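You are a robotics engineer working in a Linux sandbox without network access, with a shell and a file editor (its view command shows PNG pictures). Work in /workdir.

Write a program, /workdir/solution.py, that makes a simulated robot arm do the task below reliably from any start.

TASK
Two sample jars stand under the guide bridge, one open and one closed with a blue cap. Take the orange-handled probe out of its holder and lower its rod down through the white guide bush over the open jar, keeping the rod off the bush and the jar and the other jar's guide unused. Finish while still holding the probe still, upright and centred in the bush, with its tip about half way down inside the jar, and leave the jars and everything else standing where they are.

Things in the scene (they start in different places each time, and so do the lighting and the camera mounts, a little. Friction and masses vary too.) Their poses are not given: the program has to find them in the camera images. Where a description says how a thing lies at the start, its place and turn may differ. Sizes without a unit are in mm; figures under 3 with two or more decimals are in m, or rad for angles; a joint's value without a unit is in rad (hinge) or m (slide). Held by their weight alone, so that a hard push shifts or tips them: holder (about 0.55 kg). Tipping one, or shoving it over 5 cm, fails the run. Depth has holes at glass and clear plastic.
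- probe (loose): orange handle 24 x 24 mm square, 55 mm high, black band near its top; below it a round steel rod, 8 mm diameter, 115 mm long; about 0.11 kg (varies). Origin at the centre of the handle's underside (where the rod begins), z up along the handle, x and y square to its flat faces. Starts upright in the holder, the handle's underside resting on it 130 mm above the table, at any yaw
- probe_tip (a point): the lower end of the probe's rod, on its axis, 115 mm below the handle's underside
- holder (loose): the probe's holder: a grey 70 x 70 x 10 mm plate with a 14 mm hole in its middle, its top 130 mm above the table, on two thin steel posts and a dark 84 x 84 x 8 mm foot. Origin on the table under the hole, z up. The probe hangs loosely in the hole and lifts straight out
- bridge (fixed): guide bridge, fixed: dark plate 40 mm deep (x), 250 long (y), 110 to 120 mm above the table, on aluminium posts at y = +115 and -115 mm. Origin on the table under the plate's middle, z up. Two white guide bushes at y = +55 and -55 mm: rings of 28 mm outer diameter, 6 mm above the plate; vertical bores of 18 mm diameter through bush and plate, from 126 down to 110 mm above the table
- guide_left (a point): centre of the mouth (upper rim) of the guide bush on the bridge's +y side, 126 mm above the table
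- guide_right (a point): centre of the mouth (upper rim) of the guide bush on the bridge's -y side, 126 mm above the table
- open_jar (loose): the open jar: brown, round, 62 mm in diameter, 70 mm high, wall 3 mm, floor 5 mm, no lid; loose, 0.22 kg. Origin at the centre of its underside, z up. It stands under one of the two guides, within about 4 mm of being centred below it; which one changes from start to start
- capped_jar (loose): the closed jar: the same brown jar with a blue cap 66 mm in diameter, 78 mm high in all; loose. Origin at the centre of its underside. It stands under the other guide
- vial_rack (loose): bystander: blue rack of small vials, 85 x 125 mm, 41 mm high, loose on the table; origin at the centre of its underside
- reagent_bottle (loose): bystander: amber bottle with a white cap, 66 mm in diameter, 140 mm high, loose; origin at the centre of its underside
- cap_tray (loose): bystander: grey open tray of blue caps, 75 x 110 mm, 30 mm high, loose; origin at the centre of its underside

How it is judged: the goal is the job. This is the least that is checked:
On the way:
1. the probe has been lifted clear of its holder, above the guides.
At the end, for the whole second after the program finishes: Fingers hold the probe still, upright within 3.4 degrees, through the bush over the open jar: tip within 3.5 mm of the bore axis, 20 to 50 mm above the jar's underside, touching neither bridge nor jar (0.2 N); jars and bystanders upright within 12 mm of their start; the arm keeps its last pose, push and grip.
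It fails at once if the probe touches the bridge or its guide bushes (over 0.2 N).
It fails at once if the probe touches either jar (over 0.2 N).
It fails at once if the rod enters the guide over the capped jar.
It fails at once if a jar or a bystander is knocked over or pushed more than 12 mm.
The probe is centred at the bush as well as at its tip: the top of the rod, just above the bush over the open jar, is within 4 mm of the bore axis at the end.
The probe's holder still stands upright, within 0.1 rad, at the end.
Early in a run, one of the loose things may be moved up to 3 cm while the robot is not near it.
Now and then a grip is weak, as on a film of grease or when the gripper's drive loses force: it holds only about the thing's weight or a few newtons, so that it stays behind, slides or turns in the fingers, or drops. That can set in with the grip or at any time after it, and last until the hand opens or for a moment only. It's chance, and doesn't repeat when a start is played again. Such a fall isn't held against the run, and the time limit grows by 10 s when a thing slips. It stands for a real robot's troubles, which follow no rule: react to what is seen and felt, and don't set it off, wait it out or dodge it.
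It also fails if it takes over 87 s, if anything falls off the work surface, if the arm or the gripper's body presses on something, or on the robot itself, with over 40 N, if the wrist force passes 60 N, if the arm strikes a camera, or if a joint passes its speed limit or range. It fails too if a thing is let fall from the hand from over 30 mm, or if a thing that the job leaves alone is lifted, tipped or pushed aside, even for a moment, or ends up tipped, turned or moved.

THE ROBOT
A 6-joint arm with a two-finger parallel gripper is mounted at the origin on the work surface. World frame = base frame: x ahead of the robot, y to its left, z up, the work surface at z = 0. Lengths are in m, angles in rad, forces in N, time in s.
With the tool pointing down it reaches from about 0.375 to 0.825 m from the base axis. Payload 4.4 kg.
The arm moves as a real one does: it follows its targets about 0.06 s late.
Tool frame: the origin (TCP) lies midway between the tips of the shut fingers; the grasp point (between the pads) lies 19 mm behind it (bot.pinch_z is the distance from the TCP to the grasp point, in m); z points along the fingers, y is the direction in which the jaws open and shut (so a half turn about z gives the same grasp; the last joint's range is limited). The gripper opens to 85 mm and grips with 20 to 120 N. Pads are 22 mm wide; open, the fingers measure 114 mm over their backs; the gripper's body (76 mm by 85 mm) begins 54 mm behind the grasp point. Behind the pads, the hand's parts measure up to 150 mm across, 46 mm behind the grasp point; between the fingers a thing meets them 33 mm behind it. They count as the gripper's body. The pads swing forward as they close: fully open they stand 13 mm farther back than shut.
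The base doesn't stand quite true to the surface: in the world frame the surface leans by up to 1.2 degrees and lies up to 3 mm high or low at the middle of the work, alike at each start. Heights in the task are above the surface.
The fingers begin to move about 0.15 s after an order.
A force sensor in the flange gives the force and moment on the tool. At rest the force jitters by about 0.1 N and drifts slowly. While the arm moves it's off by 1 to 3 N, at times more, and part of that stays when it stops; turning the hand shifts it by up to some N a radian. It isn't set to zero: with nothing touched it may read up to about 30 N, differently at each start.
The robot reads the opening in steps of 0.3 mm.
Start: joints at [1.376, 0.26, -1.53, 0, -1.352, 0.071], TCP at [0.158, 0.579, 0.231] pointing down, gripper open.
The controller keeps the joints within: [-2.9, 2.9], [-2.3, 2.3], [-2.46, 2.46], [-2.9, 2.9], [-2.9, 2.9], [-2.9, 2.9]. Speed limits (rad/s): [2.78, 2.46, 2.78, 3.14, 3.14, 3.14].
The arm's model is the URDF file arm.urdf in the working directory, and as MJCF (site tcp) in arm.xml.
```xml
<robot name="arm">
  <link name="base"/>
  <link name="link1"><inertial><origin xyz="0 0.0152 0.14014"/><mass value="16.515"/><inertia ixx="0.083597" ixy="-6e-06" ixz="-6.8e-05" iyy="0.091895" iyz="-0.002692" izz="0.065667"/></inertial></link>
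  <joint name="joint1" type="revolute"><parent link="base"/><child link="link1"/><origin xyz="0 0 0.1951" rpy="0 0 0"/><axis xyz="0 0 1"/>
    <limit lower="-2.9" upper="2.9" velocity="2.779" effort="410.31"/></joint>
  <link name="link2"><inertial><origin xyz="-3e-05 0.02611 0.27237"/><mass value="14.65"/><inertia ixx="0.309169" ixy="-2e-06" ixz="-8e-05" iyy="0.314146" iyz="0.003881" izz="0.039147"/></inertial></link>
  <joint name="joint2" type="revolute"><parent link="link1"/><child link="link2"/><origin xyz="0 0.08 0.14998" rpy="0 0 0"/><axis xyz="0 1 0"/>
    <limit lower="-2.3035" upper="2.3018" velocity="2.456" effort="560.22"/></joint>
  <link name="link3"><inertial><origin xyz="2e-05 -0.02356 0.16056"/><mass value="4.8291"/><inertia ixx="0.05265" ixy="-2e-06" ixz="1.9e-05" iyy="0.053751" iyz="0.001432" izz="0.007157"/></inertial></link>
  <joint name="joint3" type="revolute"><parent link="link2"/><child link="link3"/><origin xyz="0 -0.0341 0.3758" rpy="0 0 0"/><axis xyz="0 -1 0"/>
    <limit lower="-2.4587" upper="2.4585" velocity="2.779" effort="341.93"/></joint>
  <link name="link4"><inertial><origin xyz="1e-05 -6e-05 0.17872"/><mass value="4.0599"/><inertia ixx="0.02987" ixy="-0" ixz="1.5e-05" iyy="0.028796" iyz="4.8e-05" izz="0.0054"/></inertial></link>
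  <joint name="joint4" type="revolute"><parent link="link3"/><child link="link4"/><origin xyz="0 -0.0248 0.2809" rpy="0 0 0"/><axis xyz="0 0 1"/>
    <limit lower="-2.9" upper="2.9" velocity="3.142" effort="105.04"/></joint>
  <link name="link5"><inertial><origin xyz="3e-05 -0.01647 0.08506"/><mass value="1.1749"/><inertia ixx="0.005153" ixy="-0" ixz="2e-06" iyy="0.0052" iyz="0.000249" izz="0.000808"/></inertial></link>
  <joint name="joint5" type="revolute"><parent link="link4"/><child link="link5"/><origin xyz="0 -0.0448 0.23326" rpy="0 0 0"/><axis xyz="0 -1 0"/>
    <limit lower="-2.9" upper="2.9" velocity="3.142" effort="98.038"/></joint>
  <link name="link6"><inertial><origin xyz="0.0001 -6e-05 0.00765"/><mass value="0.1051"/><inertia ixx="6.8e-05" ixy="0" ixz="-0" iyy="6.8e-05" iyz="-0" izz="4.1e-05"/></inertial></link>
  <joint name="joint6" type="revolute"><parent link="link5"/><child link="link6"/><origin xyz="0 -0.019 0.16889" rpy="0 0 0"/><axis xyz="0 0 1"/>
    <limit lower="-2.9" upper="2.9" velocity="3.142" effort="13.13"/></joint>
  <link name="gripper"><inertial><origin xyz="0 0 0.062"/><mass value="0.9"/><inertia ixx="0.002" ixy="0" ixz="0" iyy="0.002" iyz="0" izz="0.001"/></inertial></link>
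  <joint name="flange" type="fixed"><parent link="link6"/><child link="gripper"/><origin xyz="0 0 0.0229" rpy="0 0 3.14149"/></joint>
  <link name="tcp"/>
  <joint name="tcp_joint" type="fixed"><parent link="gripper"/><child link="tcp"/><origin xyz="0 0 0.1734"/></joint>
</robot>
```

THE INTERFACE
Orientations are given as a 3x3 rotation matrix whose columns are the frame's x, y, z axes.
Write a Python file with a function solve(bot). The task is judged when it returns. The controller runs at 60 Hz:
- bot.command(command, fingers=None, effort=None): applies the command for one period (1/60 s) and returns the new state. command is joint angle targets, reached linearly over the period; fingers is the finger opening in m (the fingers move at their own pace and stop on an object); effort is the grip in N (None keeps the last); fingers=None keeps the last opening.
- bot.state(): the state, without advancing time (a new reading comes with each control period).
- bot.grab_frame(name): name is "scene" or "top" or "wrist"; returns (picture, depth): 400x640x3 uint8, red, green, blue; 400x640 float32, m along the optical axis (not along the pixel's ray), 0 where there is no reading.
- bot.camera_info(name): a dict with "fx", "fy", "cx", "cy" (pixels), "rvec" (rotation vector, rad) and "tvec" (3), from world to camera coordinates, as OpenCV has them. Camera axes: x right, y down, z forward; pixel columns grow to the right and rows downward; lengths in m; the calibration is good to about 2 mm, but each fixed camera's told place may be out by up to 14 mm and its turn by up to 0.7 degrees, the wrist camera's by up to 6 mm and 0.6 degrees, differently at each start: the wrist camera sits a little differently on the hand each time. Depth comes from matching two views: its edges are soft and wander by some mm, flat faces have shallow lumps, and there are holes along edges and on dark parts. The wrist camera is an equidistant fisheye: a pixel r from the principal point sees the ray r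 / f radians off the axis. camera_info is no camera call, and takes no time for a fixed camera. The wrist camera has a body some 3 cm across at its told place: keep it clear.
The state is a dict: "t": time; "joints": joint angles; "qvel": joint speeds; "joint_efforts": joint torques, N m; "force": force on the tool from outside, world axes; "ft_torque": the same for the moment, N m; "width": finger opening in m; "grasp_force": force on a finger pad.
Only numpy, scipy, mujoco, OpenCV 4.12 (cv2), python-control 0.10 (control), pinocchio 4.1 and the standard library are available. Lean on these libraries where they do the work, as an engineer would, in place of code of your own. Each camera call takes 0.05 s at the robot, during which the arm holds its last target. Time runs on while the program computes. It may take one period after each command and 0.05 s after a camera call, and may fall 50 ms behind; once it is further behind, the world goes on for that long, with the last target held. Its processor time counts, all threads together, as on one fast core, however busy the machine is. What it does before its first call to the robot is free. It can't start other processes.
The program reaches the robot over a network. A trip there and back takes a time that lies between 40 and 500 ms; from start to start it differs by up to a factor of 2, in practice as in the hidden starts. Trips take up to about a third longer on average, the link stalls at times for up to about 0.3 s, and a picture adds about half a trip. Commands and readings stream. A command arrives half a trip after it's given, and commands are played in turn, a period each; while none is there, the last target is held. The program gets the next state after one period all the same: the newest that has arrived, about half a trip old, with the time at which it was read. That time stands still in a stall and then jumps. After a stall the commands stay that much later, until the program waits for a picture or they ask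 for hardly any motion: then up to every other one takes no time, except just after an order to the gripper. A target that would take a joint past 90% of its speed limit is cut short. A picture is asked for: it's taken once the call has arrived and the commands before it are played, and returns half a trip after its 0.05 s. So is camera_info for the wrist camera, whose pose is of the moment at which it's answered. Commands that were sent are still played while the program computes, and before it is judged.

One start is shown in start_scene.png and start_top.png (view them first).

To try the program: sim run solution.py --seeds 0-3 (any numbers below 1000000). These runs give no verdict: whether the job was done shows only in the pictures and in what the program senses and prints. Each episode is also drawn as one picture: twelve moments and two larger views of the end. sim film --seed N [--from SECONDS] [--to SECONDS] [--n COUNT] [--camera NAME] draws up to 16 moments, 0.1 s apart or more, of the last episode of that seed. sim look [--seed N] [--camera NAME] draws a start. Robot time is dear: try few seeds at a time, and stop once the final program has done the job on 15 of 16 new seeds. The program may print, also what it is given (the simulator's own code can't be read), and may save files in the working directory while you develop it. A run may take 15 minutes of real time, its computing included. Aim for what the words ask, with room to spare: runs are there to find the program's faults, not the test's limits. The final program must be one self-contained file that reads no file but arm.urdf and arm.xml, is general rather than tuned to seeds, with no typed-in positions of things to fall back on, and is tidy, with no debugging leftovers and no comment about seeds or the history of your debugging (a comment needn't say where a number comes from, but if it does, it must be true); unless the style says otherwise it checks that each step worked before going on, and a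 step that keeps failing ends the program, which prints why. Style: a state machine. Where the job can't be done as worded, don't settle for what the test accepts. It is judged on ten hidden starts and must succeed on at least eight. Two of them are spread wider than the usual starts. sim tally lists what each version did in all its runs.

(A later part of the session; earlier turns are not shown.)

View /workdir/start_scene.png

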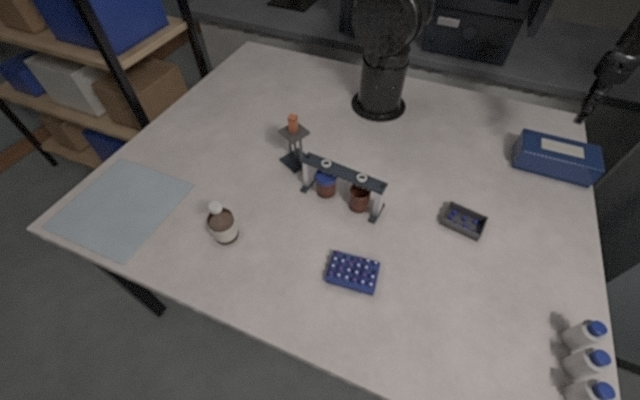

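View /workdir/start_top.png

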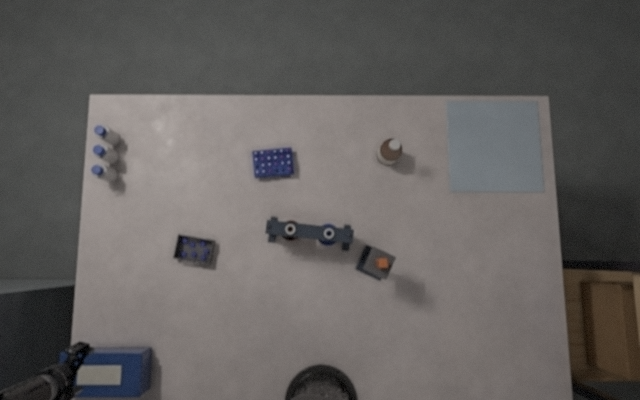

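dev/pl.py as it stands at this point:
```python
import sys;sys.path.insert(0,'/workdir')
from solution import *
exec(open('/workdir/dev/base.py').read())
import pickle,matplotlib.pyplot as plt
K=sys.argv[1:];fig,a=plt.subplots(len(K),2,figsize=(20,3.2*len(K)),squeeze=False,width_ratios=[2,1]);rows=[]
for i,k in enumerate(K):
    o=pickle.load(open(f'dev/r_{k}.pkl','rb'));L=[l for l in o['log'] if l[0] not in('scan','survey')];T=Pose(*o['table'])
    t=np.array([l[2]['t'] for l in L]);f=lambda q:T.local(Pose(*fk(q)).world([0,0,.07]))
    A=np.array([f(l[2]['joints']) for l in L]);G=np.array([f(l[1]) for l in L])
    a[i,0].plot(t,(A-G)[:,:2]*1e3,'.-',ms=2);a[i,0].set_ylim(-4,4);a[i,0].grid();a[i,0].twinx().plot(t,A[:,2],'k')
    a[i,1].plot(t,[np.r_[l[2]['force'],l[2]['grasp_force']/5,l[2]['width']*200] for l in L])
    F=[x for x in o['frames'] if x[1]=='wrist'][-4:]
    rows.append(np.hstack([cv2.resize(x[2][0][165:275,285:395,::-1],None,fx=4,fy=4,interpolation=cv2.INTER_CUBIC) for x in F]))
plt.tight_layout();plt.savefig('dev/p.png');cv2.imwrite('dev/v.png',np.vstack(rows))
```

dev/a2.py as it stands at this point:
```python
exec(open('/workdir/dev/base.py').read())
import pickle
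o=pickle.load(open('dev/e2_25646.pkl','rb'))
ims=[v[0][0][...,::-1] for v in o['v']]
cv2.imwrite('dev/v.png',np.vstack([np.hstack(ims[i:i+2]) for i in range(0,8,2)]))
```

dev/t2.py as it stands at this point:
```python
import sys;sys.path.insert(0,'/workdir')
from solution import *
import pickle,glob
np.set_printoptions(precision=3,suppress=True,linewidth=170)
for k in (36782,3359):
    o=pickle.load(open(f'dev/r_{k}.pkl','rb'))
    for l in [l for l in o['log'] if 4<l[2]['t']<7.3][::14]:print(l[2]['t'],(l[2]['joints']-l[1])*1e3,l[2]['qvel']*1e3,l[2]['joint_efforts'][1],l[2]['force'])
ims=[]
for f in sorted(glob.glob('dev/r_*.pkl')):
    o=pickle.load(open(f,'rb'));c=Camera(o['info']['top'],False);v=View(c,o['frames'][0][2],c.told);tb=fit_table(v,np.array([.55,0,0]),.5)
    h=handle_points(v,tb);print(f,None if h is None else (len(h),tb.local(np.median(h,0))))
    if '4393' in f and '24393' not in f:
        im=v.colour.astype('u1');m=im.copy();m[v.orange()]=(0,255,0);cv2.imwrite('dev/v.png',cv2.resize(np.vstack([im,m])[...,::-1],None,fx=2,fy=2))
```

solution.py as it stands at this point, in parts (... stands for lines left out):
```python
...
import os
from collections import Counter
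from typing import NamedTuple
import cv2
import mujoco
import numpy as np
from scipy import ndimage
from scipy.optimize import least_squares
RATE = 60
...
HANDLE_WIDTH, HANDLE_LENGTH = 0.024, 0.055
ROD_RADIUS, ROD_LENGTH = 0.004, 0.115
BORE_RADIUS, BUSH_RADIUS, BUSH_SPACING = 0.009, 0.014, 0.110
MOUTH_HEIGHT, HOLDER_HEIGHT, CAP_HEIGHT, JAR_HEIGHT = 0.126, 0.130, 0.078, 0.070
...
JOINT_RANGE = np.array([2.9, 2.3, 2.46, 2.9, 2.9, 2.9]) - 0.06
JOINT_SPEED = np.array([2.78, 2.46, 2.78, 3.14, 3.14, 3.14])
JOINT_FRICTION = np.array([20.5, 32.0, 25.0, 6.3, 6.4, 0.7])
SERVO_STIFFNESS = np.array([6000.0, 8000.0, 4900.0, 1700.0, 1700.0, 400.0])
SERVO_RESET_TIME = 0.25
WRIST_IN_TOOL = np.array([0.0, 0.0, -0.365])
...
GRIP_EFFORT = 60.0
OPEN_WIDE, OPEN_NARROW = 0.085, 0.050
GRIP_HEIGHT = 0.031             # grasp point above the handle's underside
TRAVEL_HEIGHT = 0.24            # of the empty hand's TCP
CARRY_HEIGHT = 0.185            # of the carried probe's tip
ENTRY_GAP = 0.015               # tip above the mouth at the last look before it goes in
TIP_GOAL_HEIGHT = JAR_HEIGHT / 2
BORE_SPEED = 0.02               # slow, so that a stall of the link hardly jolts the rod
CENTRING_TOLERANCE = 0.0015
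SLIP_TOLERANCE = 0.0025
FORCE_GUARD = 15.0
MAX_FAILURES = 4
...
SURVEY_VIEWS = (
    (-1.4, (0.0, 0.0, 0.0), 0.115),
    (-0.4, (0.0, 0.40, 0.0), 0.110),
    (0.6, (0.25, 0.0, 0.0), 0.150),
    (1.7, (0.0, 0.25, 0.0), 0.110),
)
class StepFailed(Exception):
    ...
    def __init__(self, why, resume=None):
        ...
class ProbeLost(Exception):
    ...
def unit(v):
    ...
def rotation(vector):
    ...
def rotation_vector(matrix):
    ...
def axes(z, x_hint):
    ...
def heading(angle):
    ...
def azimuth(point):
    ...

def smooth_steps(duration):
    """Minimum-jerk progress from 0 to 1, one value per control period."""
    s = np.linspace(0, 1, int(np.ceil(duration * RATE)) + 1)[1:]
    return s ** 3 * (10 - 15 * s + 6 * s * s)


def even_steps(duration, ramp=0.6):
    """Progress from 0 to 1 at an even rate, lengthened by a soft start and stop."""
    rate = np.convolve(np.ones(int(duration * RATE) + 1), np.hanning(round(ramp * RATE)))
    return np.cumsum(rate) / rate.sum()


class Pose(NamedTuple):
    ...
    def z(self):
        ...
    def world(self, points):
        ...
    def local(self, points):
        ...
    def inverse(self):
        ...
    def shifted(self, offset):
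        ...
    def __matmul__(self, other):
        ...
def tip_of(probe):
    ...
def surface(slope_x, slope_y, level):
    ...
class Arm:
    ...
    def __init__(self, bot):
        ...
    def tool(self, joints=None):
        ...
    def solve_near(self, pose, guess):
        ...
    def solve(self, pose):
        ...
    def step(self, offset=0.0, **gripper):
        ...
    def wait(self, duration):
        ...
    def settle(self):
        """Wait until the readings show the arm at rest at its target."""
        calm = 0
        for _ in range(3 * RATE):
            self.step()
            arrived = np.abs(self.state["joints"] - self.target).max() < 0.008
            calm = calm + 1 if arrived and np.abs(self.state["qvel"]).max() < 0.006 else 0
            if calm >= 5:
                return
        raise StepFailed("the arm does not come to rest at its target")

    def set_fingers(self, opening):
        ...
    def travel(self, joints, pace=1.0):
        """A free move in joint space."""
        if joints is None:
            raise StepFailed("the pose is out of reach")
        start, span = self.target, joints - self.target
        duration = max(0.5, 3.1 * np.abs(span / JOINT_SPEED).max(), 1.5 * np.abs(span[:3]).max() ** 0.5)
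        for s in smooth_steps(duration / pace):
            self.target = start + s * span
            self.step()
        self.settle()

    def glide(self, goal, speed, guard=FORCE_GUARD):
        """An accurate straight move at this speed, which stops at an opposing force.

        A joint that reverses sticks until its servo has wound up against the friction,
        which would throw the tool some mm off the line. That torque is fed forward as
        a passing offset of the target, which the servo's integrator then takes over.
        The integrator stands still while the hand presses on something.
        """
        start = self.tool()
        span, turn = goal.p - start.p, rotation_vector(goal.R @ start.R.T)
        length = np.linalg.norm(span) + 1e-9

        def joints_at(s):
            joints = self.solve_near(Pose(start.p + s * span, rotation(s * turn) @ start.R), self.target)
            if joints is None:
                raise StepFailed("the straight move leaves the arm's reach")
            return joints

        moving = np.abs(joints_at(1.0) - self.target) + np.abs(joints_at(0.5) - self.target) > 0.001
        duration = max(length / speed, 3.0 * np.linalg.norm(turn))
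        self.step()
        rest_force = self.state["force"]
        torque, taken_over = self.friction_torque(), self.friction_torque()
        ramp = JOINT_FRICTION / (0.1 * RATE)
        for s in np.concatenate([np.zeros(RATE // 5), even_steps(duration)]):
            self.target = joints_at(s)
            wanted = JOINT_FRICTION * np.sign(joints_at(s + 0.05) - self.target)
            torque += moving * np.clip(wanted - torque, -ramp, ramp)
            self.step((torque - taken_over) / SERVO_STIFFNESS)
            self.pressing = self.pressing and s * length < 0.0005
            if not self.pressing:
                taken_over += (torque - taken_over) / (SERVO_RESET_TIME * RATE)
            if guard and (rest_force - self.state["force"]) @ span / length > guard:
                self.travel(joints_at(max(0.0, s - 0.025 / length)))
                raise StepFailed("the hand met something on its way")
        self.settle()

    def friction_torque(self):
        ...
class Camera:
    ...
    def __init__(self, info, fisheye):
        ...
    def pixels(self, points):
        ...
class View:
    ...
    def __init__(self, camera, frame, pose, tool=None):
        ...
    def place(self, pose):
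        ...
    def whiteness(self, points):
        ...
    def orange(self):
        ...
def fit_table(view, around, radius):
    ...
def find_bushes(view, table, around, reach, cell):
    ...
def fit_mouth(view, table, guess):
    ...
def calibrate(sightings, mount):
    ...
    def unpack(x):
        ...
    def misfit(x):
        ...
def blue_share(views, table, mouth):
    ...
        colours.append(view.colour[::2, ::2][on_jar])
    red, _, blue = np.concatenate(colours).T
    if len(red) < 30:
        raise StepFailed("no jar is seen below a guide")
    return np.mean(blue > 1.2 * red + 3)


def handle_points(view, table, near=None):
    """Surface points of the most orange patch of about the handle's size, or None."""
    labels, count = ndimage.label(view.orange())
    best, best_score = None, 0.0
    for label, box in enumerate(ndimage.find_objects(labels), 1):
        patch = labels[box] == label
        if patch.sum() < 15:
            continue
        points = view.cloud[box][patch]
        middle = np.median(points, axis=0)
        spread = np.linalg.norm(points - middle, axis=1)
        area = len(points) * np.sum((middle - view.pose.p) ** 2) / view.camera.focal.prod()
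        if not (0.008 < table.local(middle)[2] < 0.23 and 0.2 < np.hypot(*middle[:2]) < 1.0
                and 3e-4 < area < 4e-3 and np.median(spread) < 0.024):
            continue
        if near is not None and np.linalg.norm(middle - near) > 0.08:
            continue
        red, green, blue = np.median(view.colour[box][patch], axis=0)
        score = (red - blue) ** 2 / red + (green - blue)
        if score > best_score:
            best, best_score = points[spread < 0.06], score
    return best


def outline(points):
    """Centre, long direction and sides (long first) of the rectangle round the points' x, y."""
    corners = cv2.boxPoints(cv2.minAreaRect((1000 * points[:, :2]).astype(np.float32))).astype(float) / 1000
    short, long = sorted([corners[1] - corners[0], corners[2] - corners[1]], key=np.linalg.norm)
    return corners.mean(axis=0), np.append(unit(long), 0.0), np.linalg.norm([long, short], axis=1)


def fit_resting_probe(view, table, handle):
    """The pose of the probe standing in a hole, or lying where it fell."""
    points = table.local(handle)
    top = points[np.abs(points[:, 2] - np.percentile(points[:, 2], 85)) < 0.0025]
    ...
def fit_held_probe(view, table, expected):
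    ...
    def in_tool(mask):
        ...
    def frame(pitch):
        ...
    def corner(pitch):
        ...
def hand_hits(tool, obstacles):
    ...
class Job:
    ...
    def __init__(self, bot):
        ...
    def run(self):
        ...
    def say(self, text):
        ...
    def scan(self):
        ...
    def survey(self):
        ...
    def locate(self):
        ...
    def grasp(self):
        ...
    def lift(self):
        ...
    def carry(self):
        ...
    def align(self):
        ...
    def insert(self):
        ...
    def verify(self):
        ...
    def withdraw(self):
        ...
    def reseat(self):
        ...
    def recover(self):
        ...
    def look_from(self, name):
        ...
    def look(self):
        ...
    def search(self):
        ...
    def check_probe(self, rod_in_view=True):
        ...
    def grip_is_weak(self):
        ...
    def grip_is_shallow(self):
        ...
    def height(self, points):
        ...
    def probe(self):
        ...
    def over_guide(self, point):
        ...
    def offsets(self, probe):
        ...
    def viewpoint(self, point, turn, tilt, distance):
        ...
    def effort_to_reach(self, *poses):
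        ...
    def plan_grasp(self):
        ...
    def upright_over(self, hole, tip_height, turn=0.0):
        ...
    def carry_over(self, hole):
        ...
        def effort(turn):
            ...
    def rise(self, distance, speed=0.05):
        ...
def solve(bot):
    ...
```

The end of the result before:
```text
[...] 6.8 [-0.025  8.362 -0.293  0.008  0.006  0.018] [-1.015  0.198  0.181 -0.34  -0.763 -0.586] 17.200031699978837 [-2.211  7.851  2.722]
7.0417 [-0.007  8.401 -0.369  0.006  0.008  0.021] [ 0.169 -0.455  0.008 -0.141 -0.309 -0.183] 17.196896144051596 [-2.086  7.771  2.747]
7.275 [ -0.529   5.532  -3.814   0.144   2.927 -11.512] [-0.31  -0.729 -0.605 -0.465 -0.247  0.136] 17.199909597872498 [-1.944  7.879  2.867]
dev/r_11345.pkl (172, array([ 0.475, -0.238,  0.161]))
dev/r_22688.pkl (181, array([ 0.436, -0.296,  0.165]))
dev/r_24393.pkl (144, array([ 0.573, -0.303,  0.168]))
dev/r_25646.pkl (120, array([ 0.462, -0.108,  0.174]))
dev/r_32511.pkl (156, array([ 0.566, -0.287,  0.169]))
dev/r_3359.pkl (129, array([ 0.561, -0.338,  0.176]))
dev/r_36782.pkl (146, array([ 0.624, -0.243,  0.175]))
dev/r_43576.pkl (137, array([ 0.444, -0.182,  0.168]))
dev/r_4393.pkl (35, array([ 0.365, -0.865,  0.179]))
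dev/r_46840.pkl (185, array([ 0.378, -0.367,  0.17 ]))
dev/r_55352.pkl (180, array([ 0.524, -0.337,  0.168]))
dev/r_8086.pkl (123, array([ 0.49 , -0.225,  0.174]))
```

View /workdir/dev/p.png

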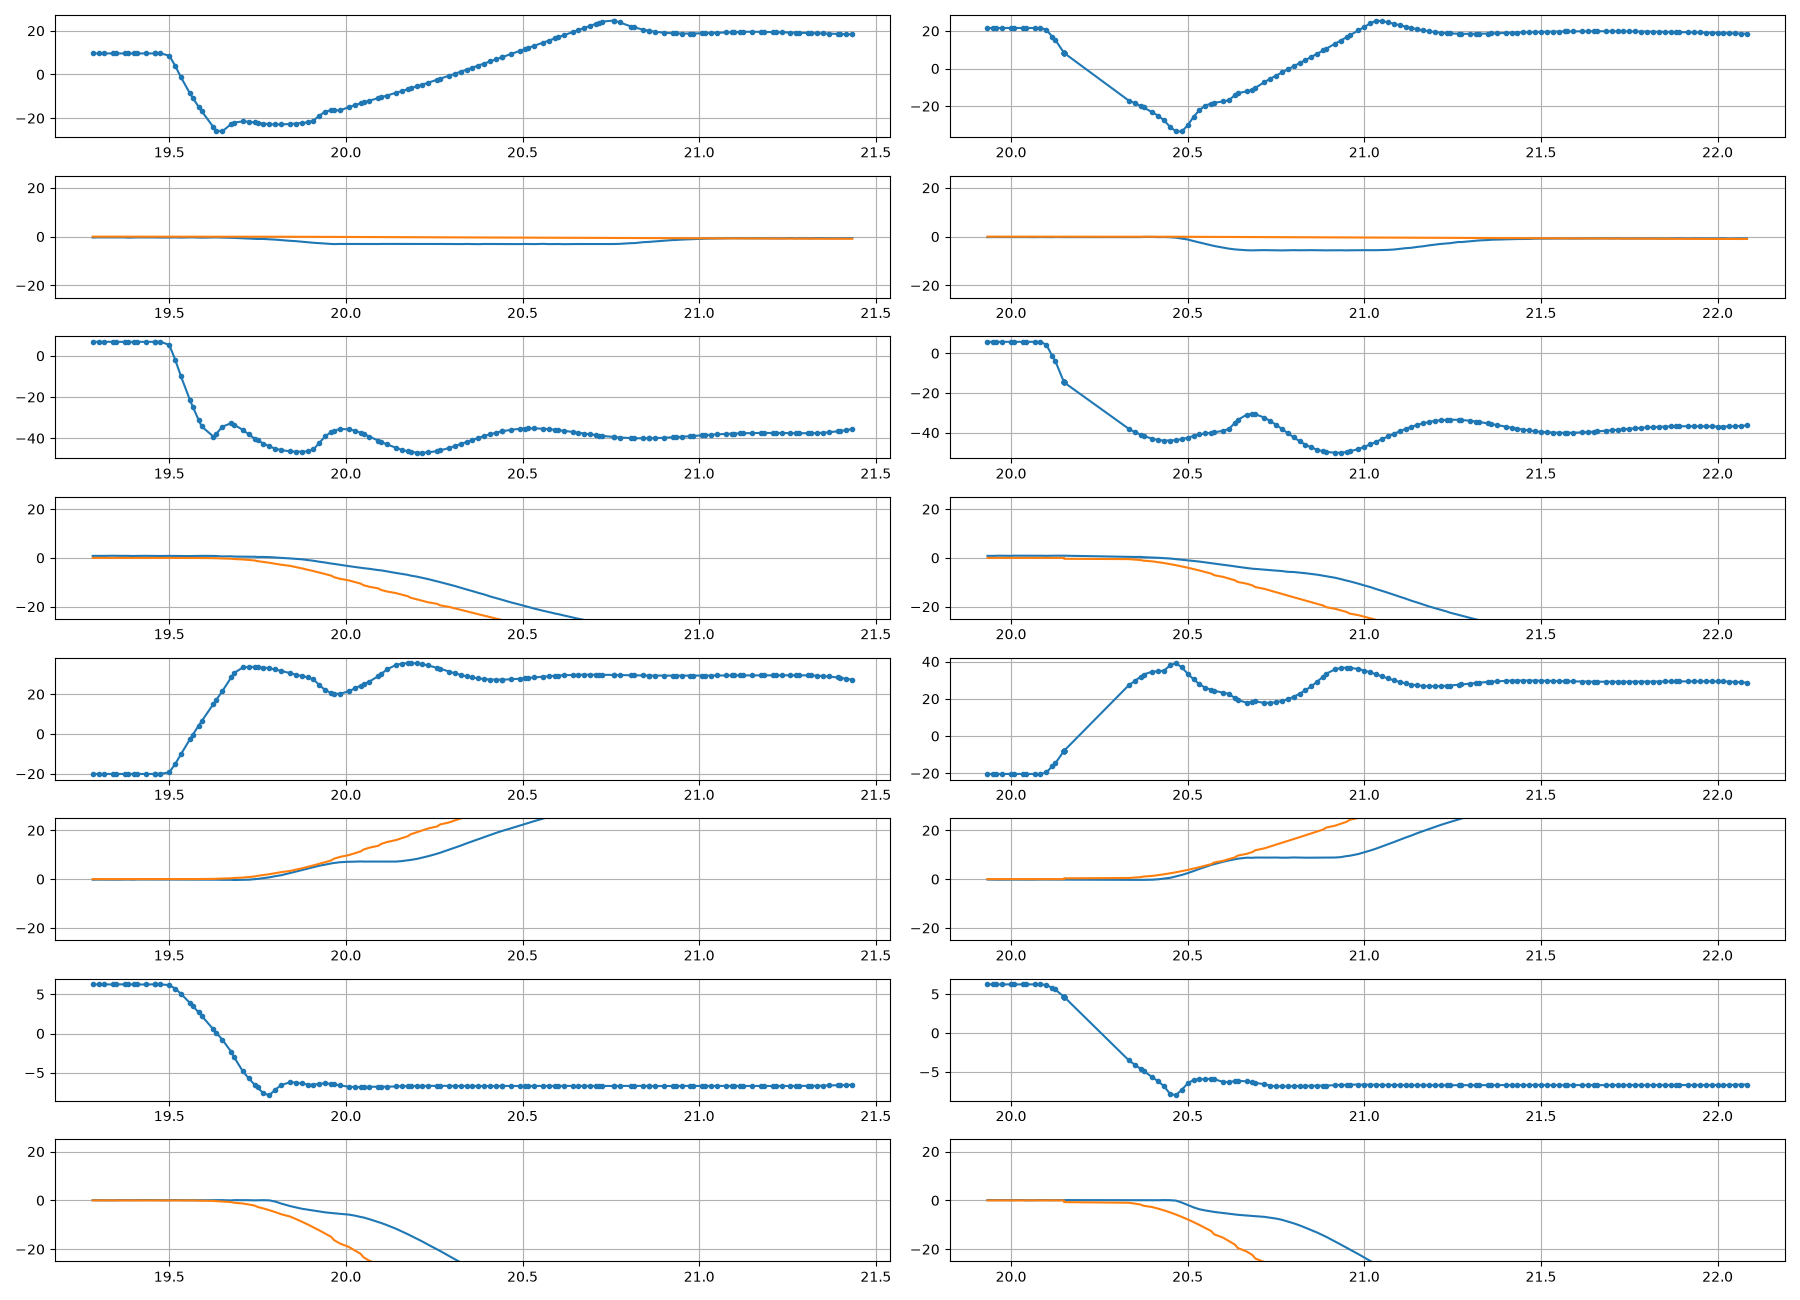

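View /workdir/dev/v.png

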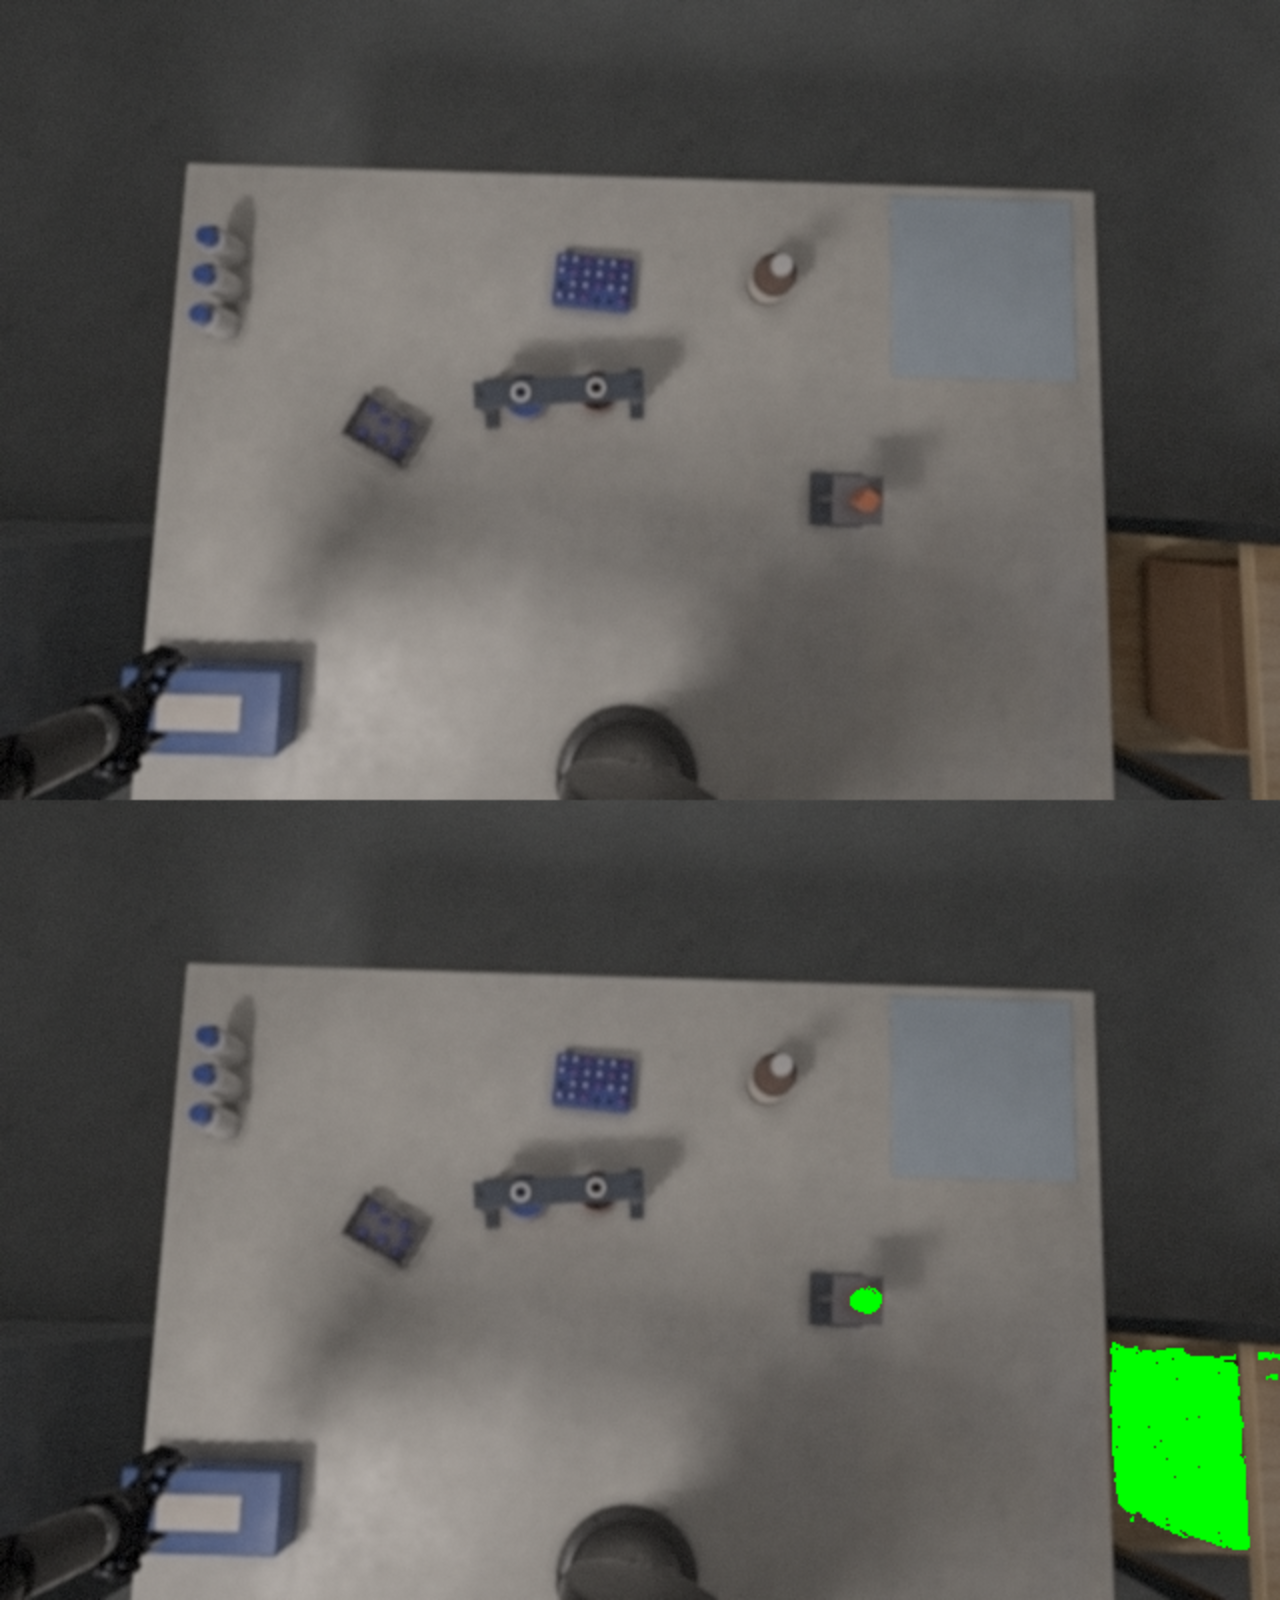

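```bash
cd /workdir; python - <<'E'
s=open('solution.py').read()
def R(a,b):
    global s
    assert a in s,a
    s=s.replace(a,b)
i=s.index("def handle_points");j=s.index("def outline")
s=s[:i]+'''def handle_points(view, table, near=None):
    """Surface points of the most orange handle-sized patch over the table, or None."""
    bare = view.cloud[::4, ::4][view.valid[::4, ::4]]
    bare = bare[np.abs(table.local(bare)[:, 2]) < 0.008]
    labels, _ = ndimage.label(view.orange())
    best, best_score = None, 0.0
    for label, box in enumerate(ndimage.find_objects(labels), 1):
        patch = labels[box] == label
        if patch.sum() < 20:
            continue
        points, colours = view.cloud[box][patch], view.colour[box][patch]
        warmth = colours[:, 0] - colours[:, 2]
        core = warmth >= np.percentile(warmth, 70)
        middle = np.median(points[core], axis=0)
        red, green, blue = np.median(colours[core], axis=0)
        area = len(points) * np.sum((middle - view.pose.p) ** 2) / view.camera.focal.prod()
        if not (0.005 < table.local(middle)[2] < 0.23 and 0.2 < np.hypot(*middle[:2]) < 0.9
                and 3e-4 < area < 6e-3 and red - green > 1.3 * (green - blue)):
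            continue
        if near is not None and np.linalg.norm((middle - near)[:2]) > 0.08:
            continue
        around = (bare - middle)[np.linalg.norm((bare - middle)[:, :2], axis=1) < 0.15]
        quadrants = np.unique(2 * (around[:, 0] > 0) + (around[:, 1] > 0))
        score = (red - blue) ** 2 / red
        if len(quadrants) >= 3 and score > best_score:
            best, best_score = points[np.linalg.norm(points - middle, axis=1) < HANDLE_LENGTH], score
    return best


'''+s[j:]
R("- self.target).max() < 0.008","- self.target).max() < 0.02")
R("3.1 * np.abs(span","3.6 * np.abs(span")
R("- self.target) > 0.001\n","- self.target) > 0.004\n")
R("ramp = JOINT_FRICTION / (0.1 * RATE)","ramp = JOINT_FRICTION / (0.2 * RATE)")
R("np.zeros(RATE // 5)","np.zeros(RATE // 4)")
R("s * length < 0.0005","s * length < 0.0002")
R("def even_steps(duration, ramp=0.6)","def even_steps(duration, ramp=0.75)")
open('solution.py','w').write(s)
E
cat > dev/t2.py <<'E'
import sys;sys.path.insert(0,'/workdir')
from solution import *
import pickle,glob
np.set_printoptions(precision=3,suppress=True,linewidth=170)
exec(open('/workdir/dev/base.py').read())
for f in sorted(glob.glob('dev/r_*.pkl')):
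    o=pickle.load(open(f,'rb'));c=Camera(o['info']['top'],False);v=View(c,o['frames'][0][2],c.told);tb=fit_table(v,np.array([.55,0,0]),.5)
    h=handle_points(v,tb);print(f,None if h is None else (len(h),tb.local(np.median(h,0))),end=' ')
    c=Camera(o['info']['wrist'],True)
    for ph,n,fr,s in o['frames']:
        if n=='wrist' and ph in('survey','locate'):
            v=View(c,fr,Pose(*fk(s['joints']))@Pose(*o['mount']));h=handle_points(v,Pose(*o['table']))
            if h is not None:
                u=c.pixels(v.pose.local(np.median(h,0))).astype(int);print(ph[0],round(np.median(h,0)[2],3),v.colour[u[1],u[0]],end=' ')
    print()
E
python dev/t2.py
mk(){ cat > dev/$1.py <<E
exec(open('/workdir/dev/h.py').read())
def FAULT(s,k):
    if s.phase=='$2' and s.n==$3 and not s.mem: s.mem['c']=0;return dict(fingers=$5)
    if s.mem:
        s.mem['c']+=1
        if s.mem['c']==$4:return dict(fingers=0.)
    return k
E
}
mk f_carry carry 45 20 0.03; mk f_lift lift 60 20 0.03; mk f_ins insert 200 20 0.03; mk f_slide align 30 3 0.0245
sim run dev/f_carry.py --seeds 12-15 | grep -v 'printed'
```

```text
dev/r_11345.pkl (158, array([ 0.4742, -0.2371,  0.1663])) s 0.135 [119.  78.  58.] l 0.183 [152.  97.  70.] 
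dev/r_22688.pkl (178, array([ 0.4359, -0.2956,  0.1655])) l 0.183 [133.  85.  61.] l 0.183 [134.  86.  62.] l 0.183 [133.  85.  60.] 
dev/r_24393.pkl (134, array([ 0.5736, -0.3027,  0.1701])) s 0.162 [109.  66.  47.] s 0.16 [105.  66.  50.] l 0.183 [147.  92.  68.] 
dev/r_25646.pkl (118, array([ 0.4614, -0.1071,  0.1747])) s 0.182 [107.  74.  58.] s 0.171 [106.  79.  68.] s 0.172 [106.  80.  69.] l 0.184 [169. 110.  80.] 
dev/r_32511.pkl (154, array([ 0.5658, -0.2869,  0.1696])) l 0.184 [148.  89.  68.] 
dev/r_3359.pkl (126, array([ 0.5607, -0.3372,  0.1777])) s 0.043 [78. 59. 56.] l 0.183 [158. 103.  77.] 
dev/r_36782.pkl (139, array([ 0.6233, -0.2426,  0.1762])) l 0.184 [160. 101.  81.] 
dev/r_43576.pkl (134, array([ 0.4434, -0.1817,  0.1681])) s 0.18 [71. 48. 40.] s 0.007 [18.  3.  0.] s 0.17 [92. 60. 49.] l 0.184 [155.  93.  70.] 
dev/r_4393.pkl (157, array([ 0.4267, -0.3142,  0.1626])) s 0.061 [24.  8.  5.] l 0.182 [147.  91.  68.] l 0.182 [145.  88.  66.] 
dev/r_46840.pkl (180, array([ 0.3775, -0.3673,  0.171 ])) l 0.182 [147.  96.  75.] 
dev/r_55352.pkl (167, array([ 0.5233, -0.3366,  0.1713])) l 0.182 [122.  79.  64.] 
dev/r_8086.pkl (123, array([ 0.4903, -0.2253,  0.1743])) s 0.063 [31. 16. 13.] l 0.183 [143.  92.  67.] 
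seed 12: ran (50.69 s, 0.34 s of it while the program computed)
  peaks (forces smoothed over 0.04 s; joint_speed as a share of its limit): {'wrist_N': 14.69, 'joint_speed': 0.52}
    [ 11.2 s] open guide at [0.4848 0.0193 0.1266]; the views agree within 0.5 mm
    [ 26.4 s] carry failed: the fingers closed on nothing
    [ 41.8 s] the probe's tip has moved 21.2 mm in the hand
    [ 48.4 s] align failed: the guide bush's ring is not clearly seen
    [ 48.6 s] align failed: the guide bush's ring is not clearly seen
    [ 48.9 s] align failed: the guide bush's ring is not clearly seen
    [ 49.2 s] align failed: the guide bush's ring is not clearly seen
    [ 49.2 s] giving up: align failed 4 times
    key 26507 scan@0.1 survey@0.5 locate@11.2 grasp@13.6 lift@18.9 carry@24.9 recover@26.4 locate@27.8 grasp@30.9 lift@38.9 carry@45.2 align@48.0 align@48.4 align@48.6 align@48.9
    (x-0.0 z12.3 tip0.3 F59) (x16.1 z16.5 tip104.6 F64) (x15.9 z16.0 tip104.9 F64) (x16.0 z16.1 tip105.0 F64) (x15.9 z16.1 tip104.9 F64) (x15.9 z16.1 tip105.1 F64)
    blue [0.94, 0.0] normal [-0.0036 -0.0072  1.    ] lvl 0.0014 mount [ 0.0737 -0.0137 -0.1368] max off in bore 0.00
seed 13: ran (34.45 s, 0.31 s of it while the program computed)
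  peaks (forces smoothed over 0.04 s; joint_speed as a share of its limit): {'wrist_N': 14.86, 'joint_speed': 0.52}
    [ 10.2 s] open guide at [0.6147 0.2578 0.1299]; the views agree within 0.3 mm
    [ 25.5 s] carry failed: the fingers closed on nothing
    [ 29.3 s] grasp failed: there is no free grasp within reach
    [ 30.8 s] grasp failed: there is no free grasp within reach
    [ 31.9 s] grasp failed: there is no free grasp within reach
    [ 33.0 s] grasp failed: there is no free grasp within reach
    [ 33.0 s] giving up: grasp failed 4 times
    key 45140 scan@0.1 survey@0.5 locate@10.2 grasp@12.5 lift@17.7 carry@24.0 recover@25.5 locate@27.3 grasp@29.3 recover@29.3 locate@29.6 grasp@30.8 recover@30.8 locate@31.0 grasp@31.9 recover@31.9 locate@32.1 grasp@33.0
    (x-0.1 z12.0 tip-0.0 F58)
    blue [0.0, 0.84] normal [-0.004  -0.0071  1.    ] lvl 0.0020 mount [ 0.0767 -0.0159 -0.1389] max off in bore 0.00
seed 14: ran (62.49 s, 0.3 s of it while the program computed)
  peaks (forces smoothed over 0.04 s; joint_speed as a share of its limit): {'wrist_N': 14.2, 'joint_speed': 0.52}
    [ 11.5 s] open guide at [0.6661 0.2049 0.1287]; the views agree within 0.7 mm
    [ 27.5 s] carry failed: the fingers closed on nothing
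    [ 43.6 s] the probe's tip has moved 7.9 mm in the hand
    [ 61.0 s] done: tip 35.0 mm above the table and 0.1 mm off the axis
    key 13099 scan@0.1 survey@0.6 locate@11.5 grasp@14.5 lift@19.6 carry@25.9 recover@27.5 locate@29.5 grasp@32.2 lift@40.4 carry@46.9 align@49.4 insert@52.5 verify@60.5
    (x-1.0 z11.4 tip-1.3 F59) (x15.1 z5.6 tip111.9 F59) (x14.9 z5.3 tip111.9 F59) m[-0.5  0.8  0.4] (x14.8 z5.2 tip111.8 F59) m[-0.4  0.4  0.4] (x15.1 z5.4 tip112.1 F59) (x14.9 z5.5 tip111.5 F59)
    blue [0.0, 0.82] normal [-0.0037 -0.0069  1.    ] lvl 0.0005 mount [ 0.0789 -0.0157 -0.1409] max off in bore 0.85
seed 15: ran (41.81 s, 0.36 s of it while the program computed)
  peaks (forces smoothed over 0.04 s; joint_speed as a share of its limit): {'wrist_N': 11.06, 'joint_speed': 0.52}
    [ 12.8 s] open guide at [0.4484 0.0507 0.1268]; the views agree within 0.6 mm
    [ 29.9 s] carry failed: the fingers closed on nothing
    [ 35.5 s] grasp failed: there is no free grasp within reach
    [ 37.1 s] grasp failed: there is no free grasp within reach
    [ 38.7 s] grasp failed: there is no free grasp within reach
    [ 40.2 s] grasp failed: there is no free grasp within reach
    [ 40.2 s] giving up: grasp failed 4 times
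    key 37577 scan@0.2 survey@0.7 locate@12.8 grasp@15.4 lift@21.4 carry@28.3 recover@29.9 locate@32.1 grasp@35.5 recover@35.5 locate@35.7 grasp@37.1 recover@37.1 locate@37.3 grasp@38.7 recover@38.7 locate@38.9 grasp@40.2
    (x-0.2 z12.0 tip-0.5 F59)
    blue [0.9, 0.0] normal [-0.0037 -0.0072  1.    ] lvl 0.0013 mount [ 0.0738 -0.0086 -0.138 ] max off in bore 0.00
seed 12 drawn, picture: /workdir/pics/film_24_12.png
seed 13 drawn, picture: /workdir/pics/film_24_13.png
seed 14 drawn, picture: /workdir/pics/film_24_14.png
seed 15 drawn, picture: /workdir/pics/film_24_15.png
4 run
```

```bash
cd /workdir; cat > dev/fr.py <<'E'
import sys,pickle,cv2,numpy as np
rows=[]
for k in sys.argv[1:]:
    o=pickle.load(open(f'dev/r_{k}.pkl','rb'));F=[x for x in o['frames'] if x[1]=='wrist']
    i=max(i for i,x in enumerate(F) if x[0]=='locate')
    rows.append(np.hstack([F[min(n,len(F)-1)][2][0][...,::-1] for n in (i,i+1 if i+1<len(F) else i-1,99)]))
cv2.imwrite('dev/v.png',np.vstack(rows))
E
python dev/fr.py 26507 45140 13099 37577; python dev/pl.py 26507 13099 >/dev/null; python dev/fr.py 26507 45140 13099 37577
```

View /workdir/dev/v.png

View /workdir/pics/film_24_14.png

View /workdir/dev/p.png

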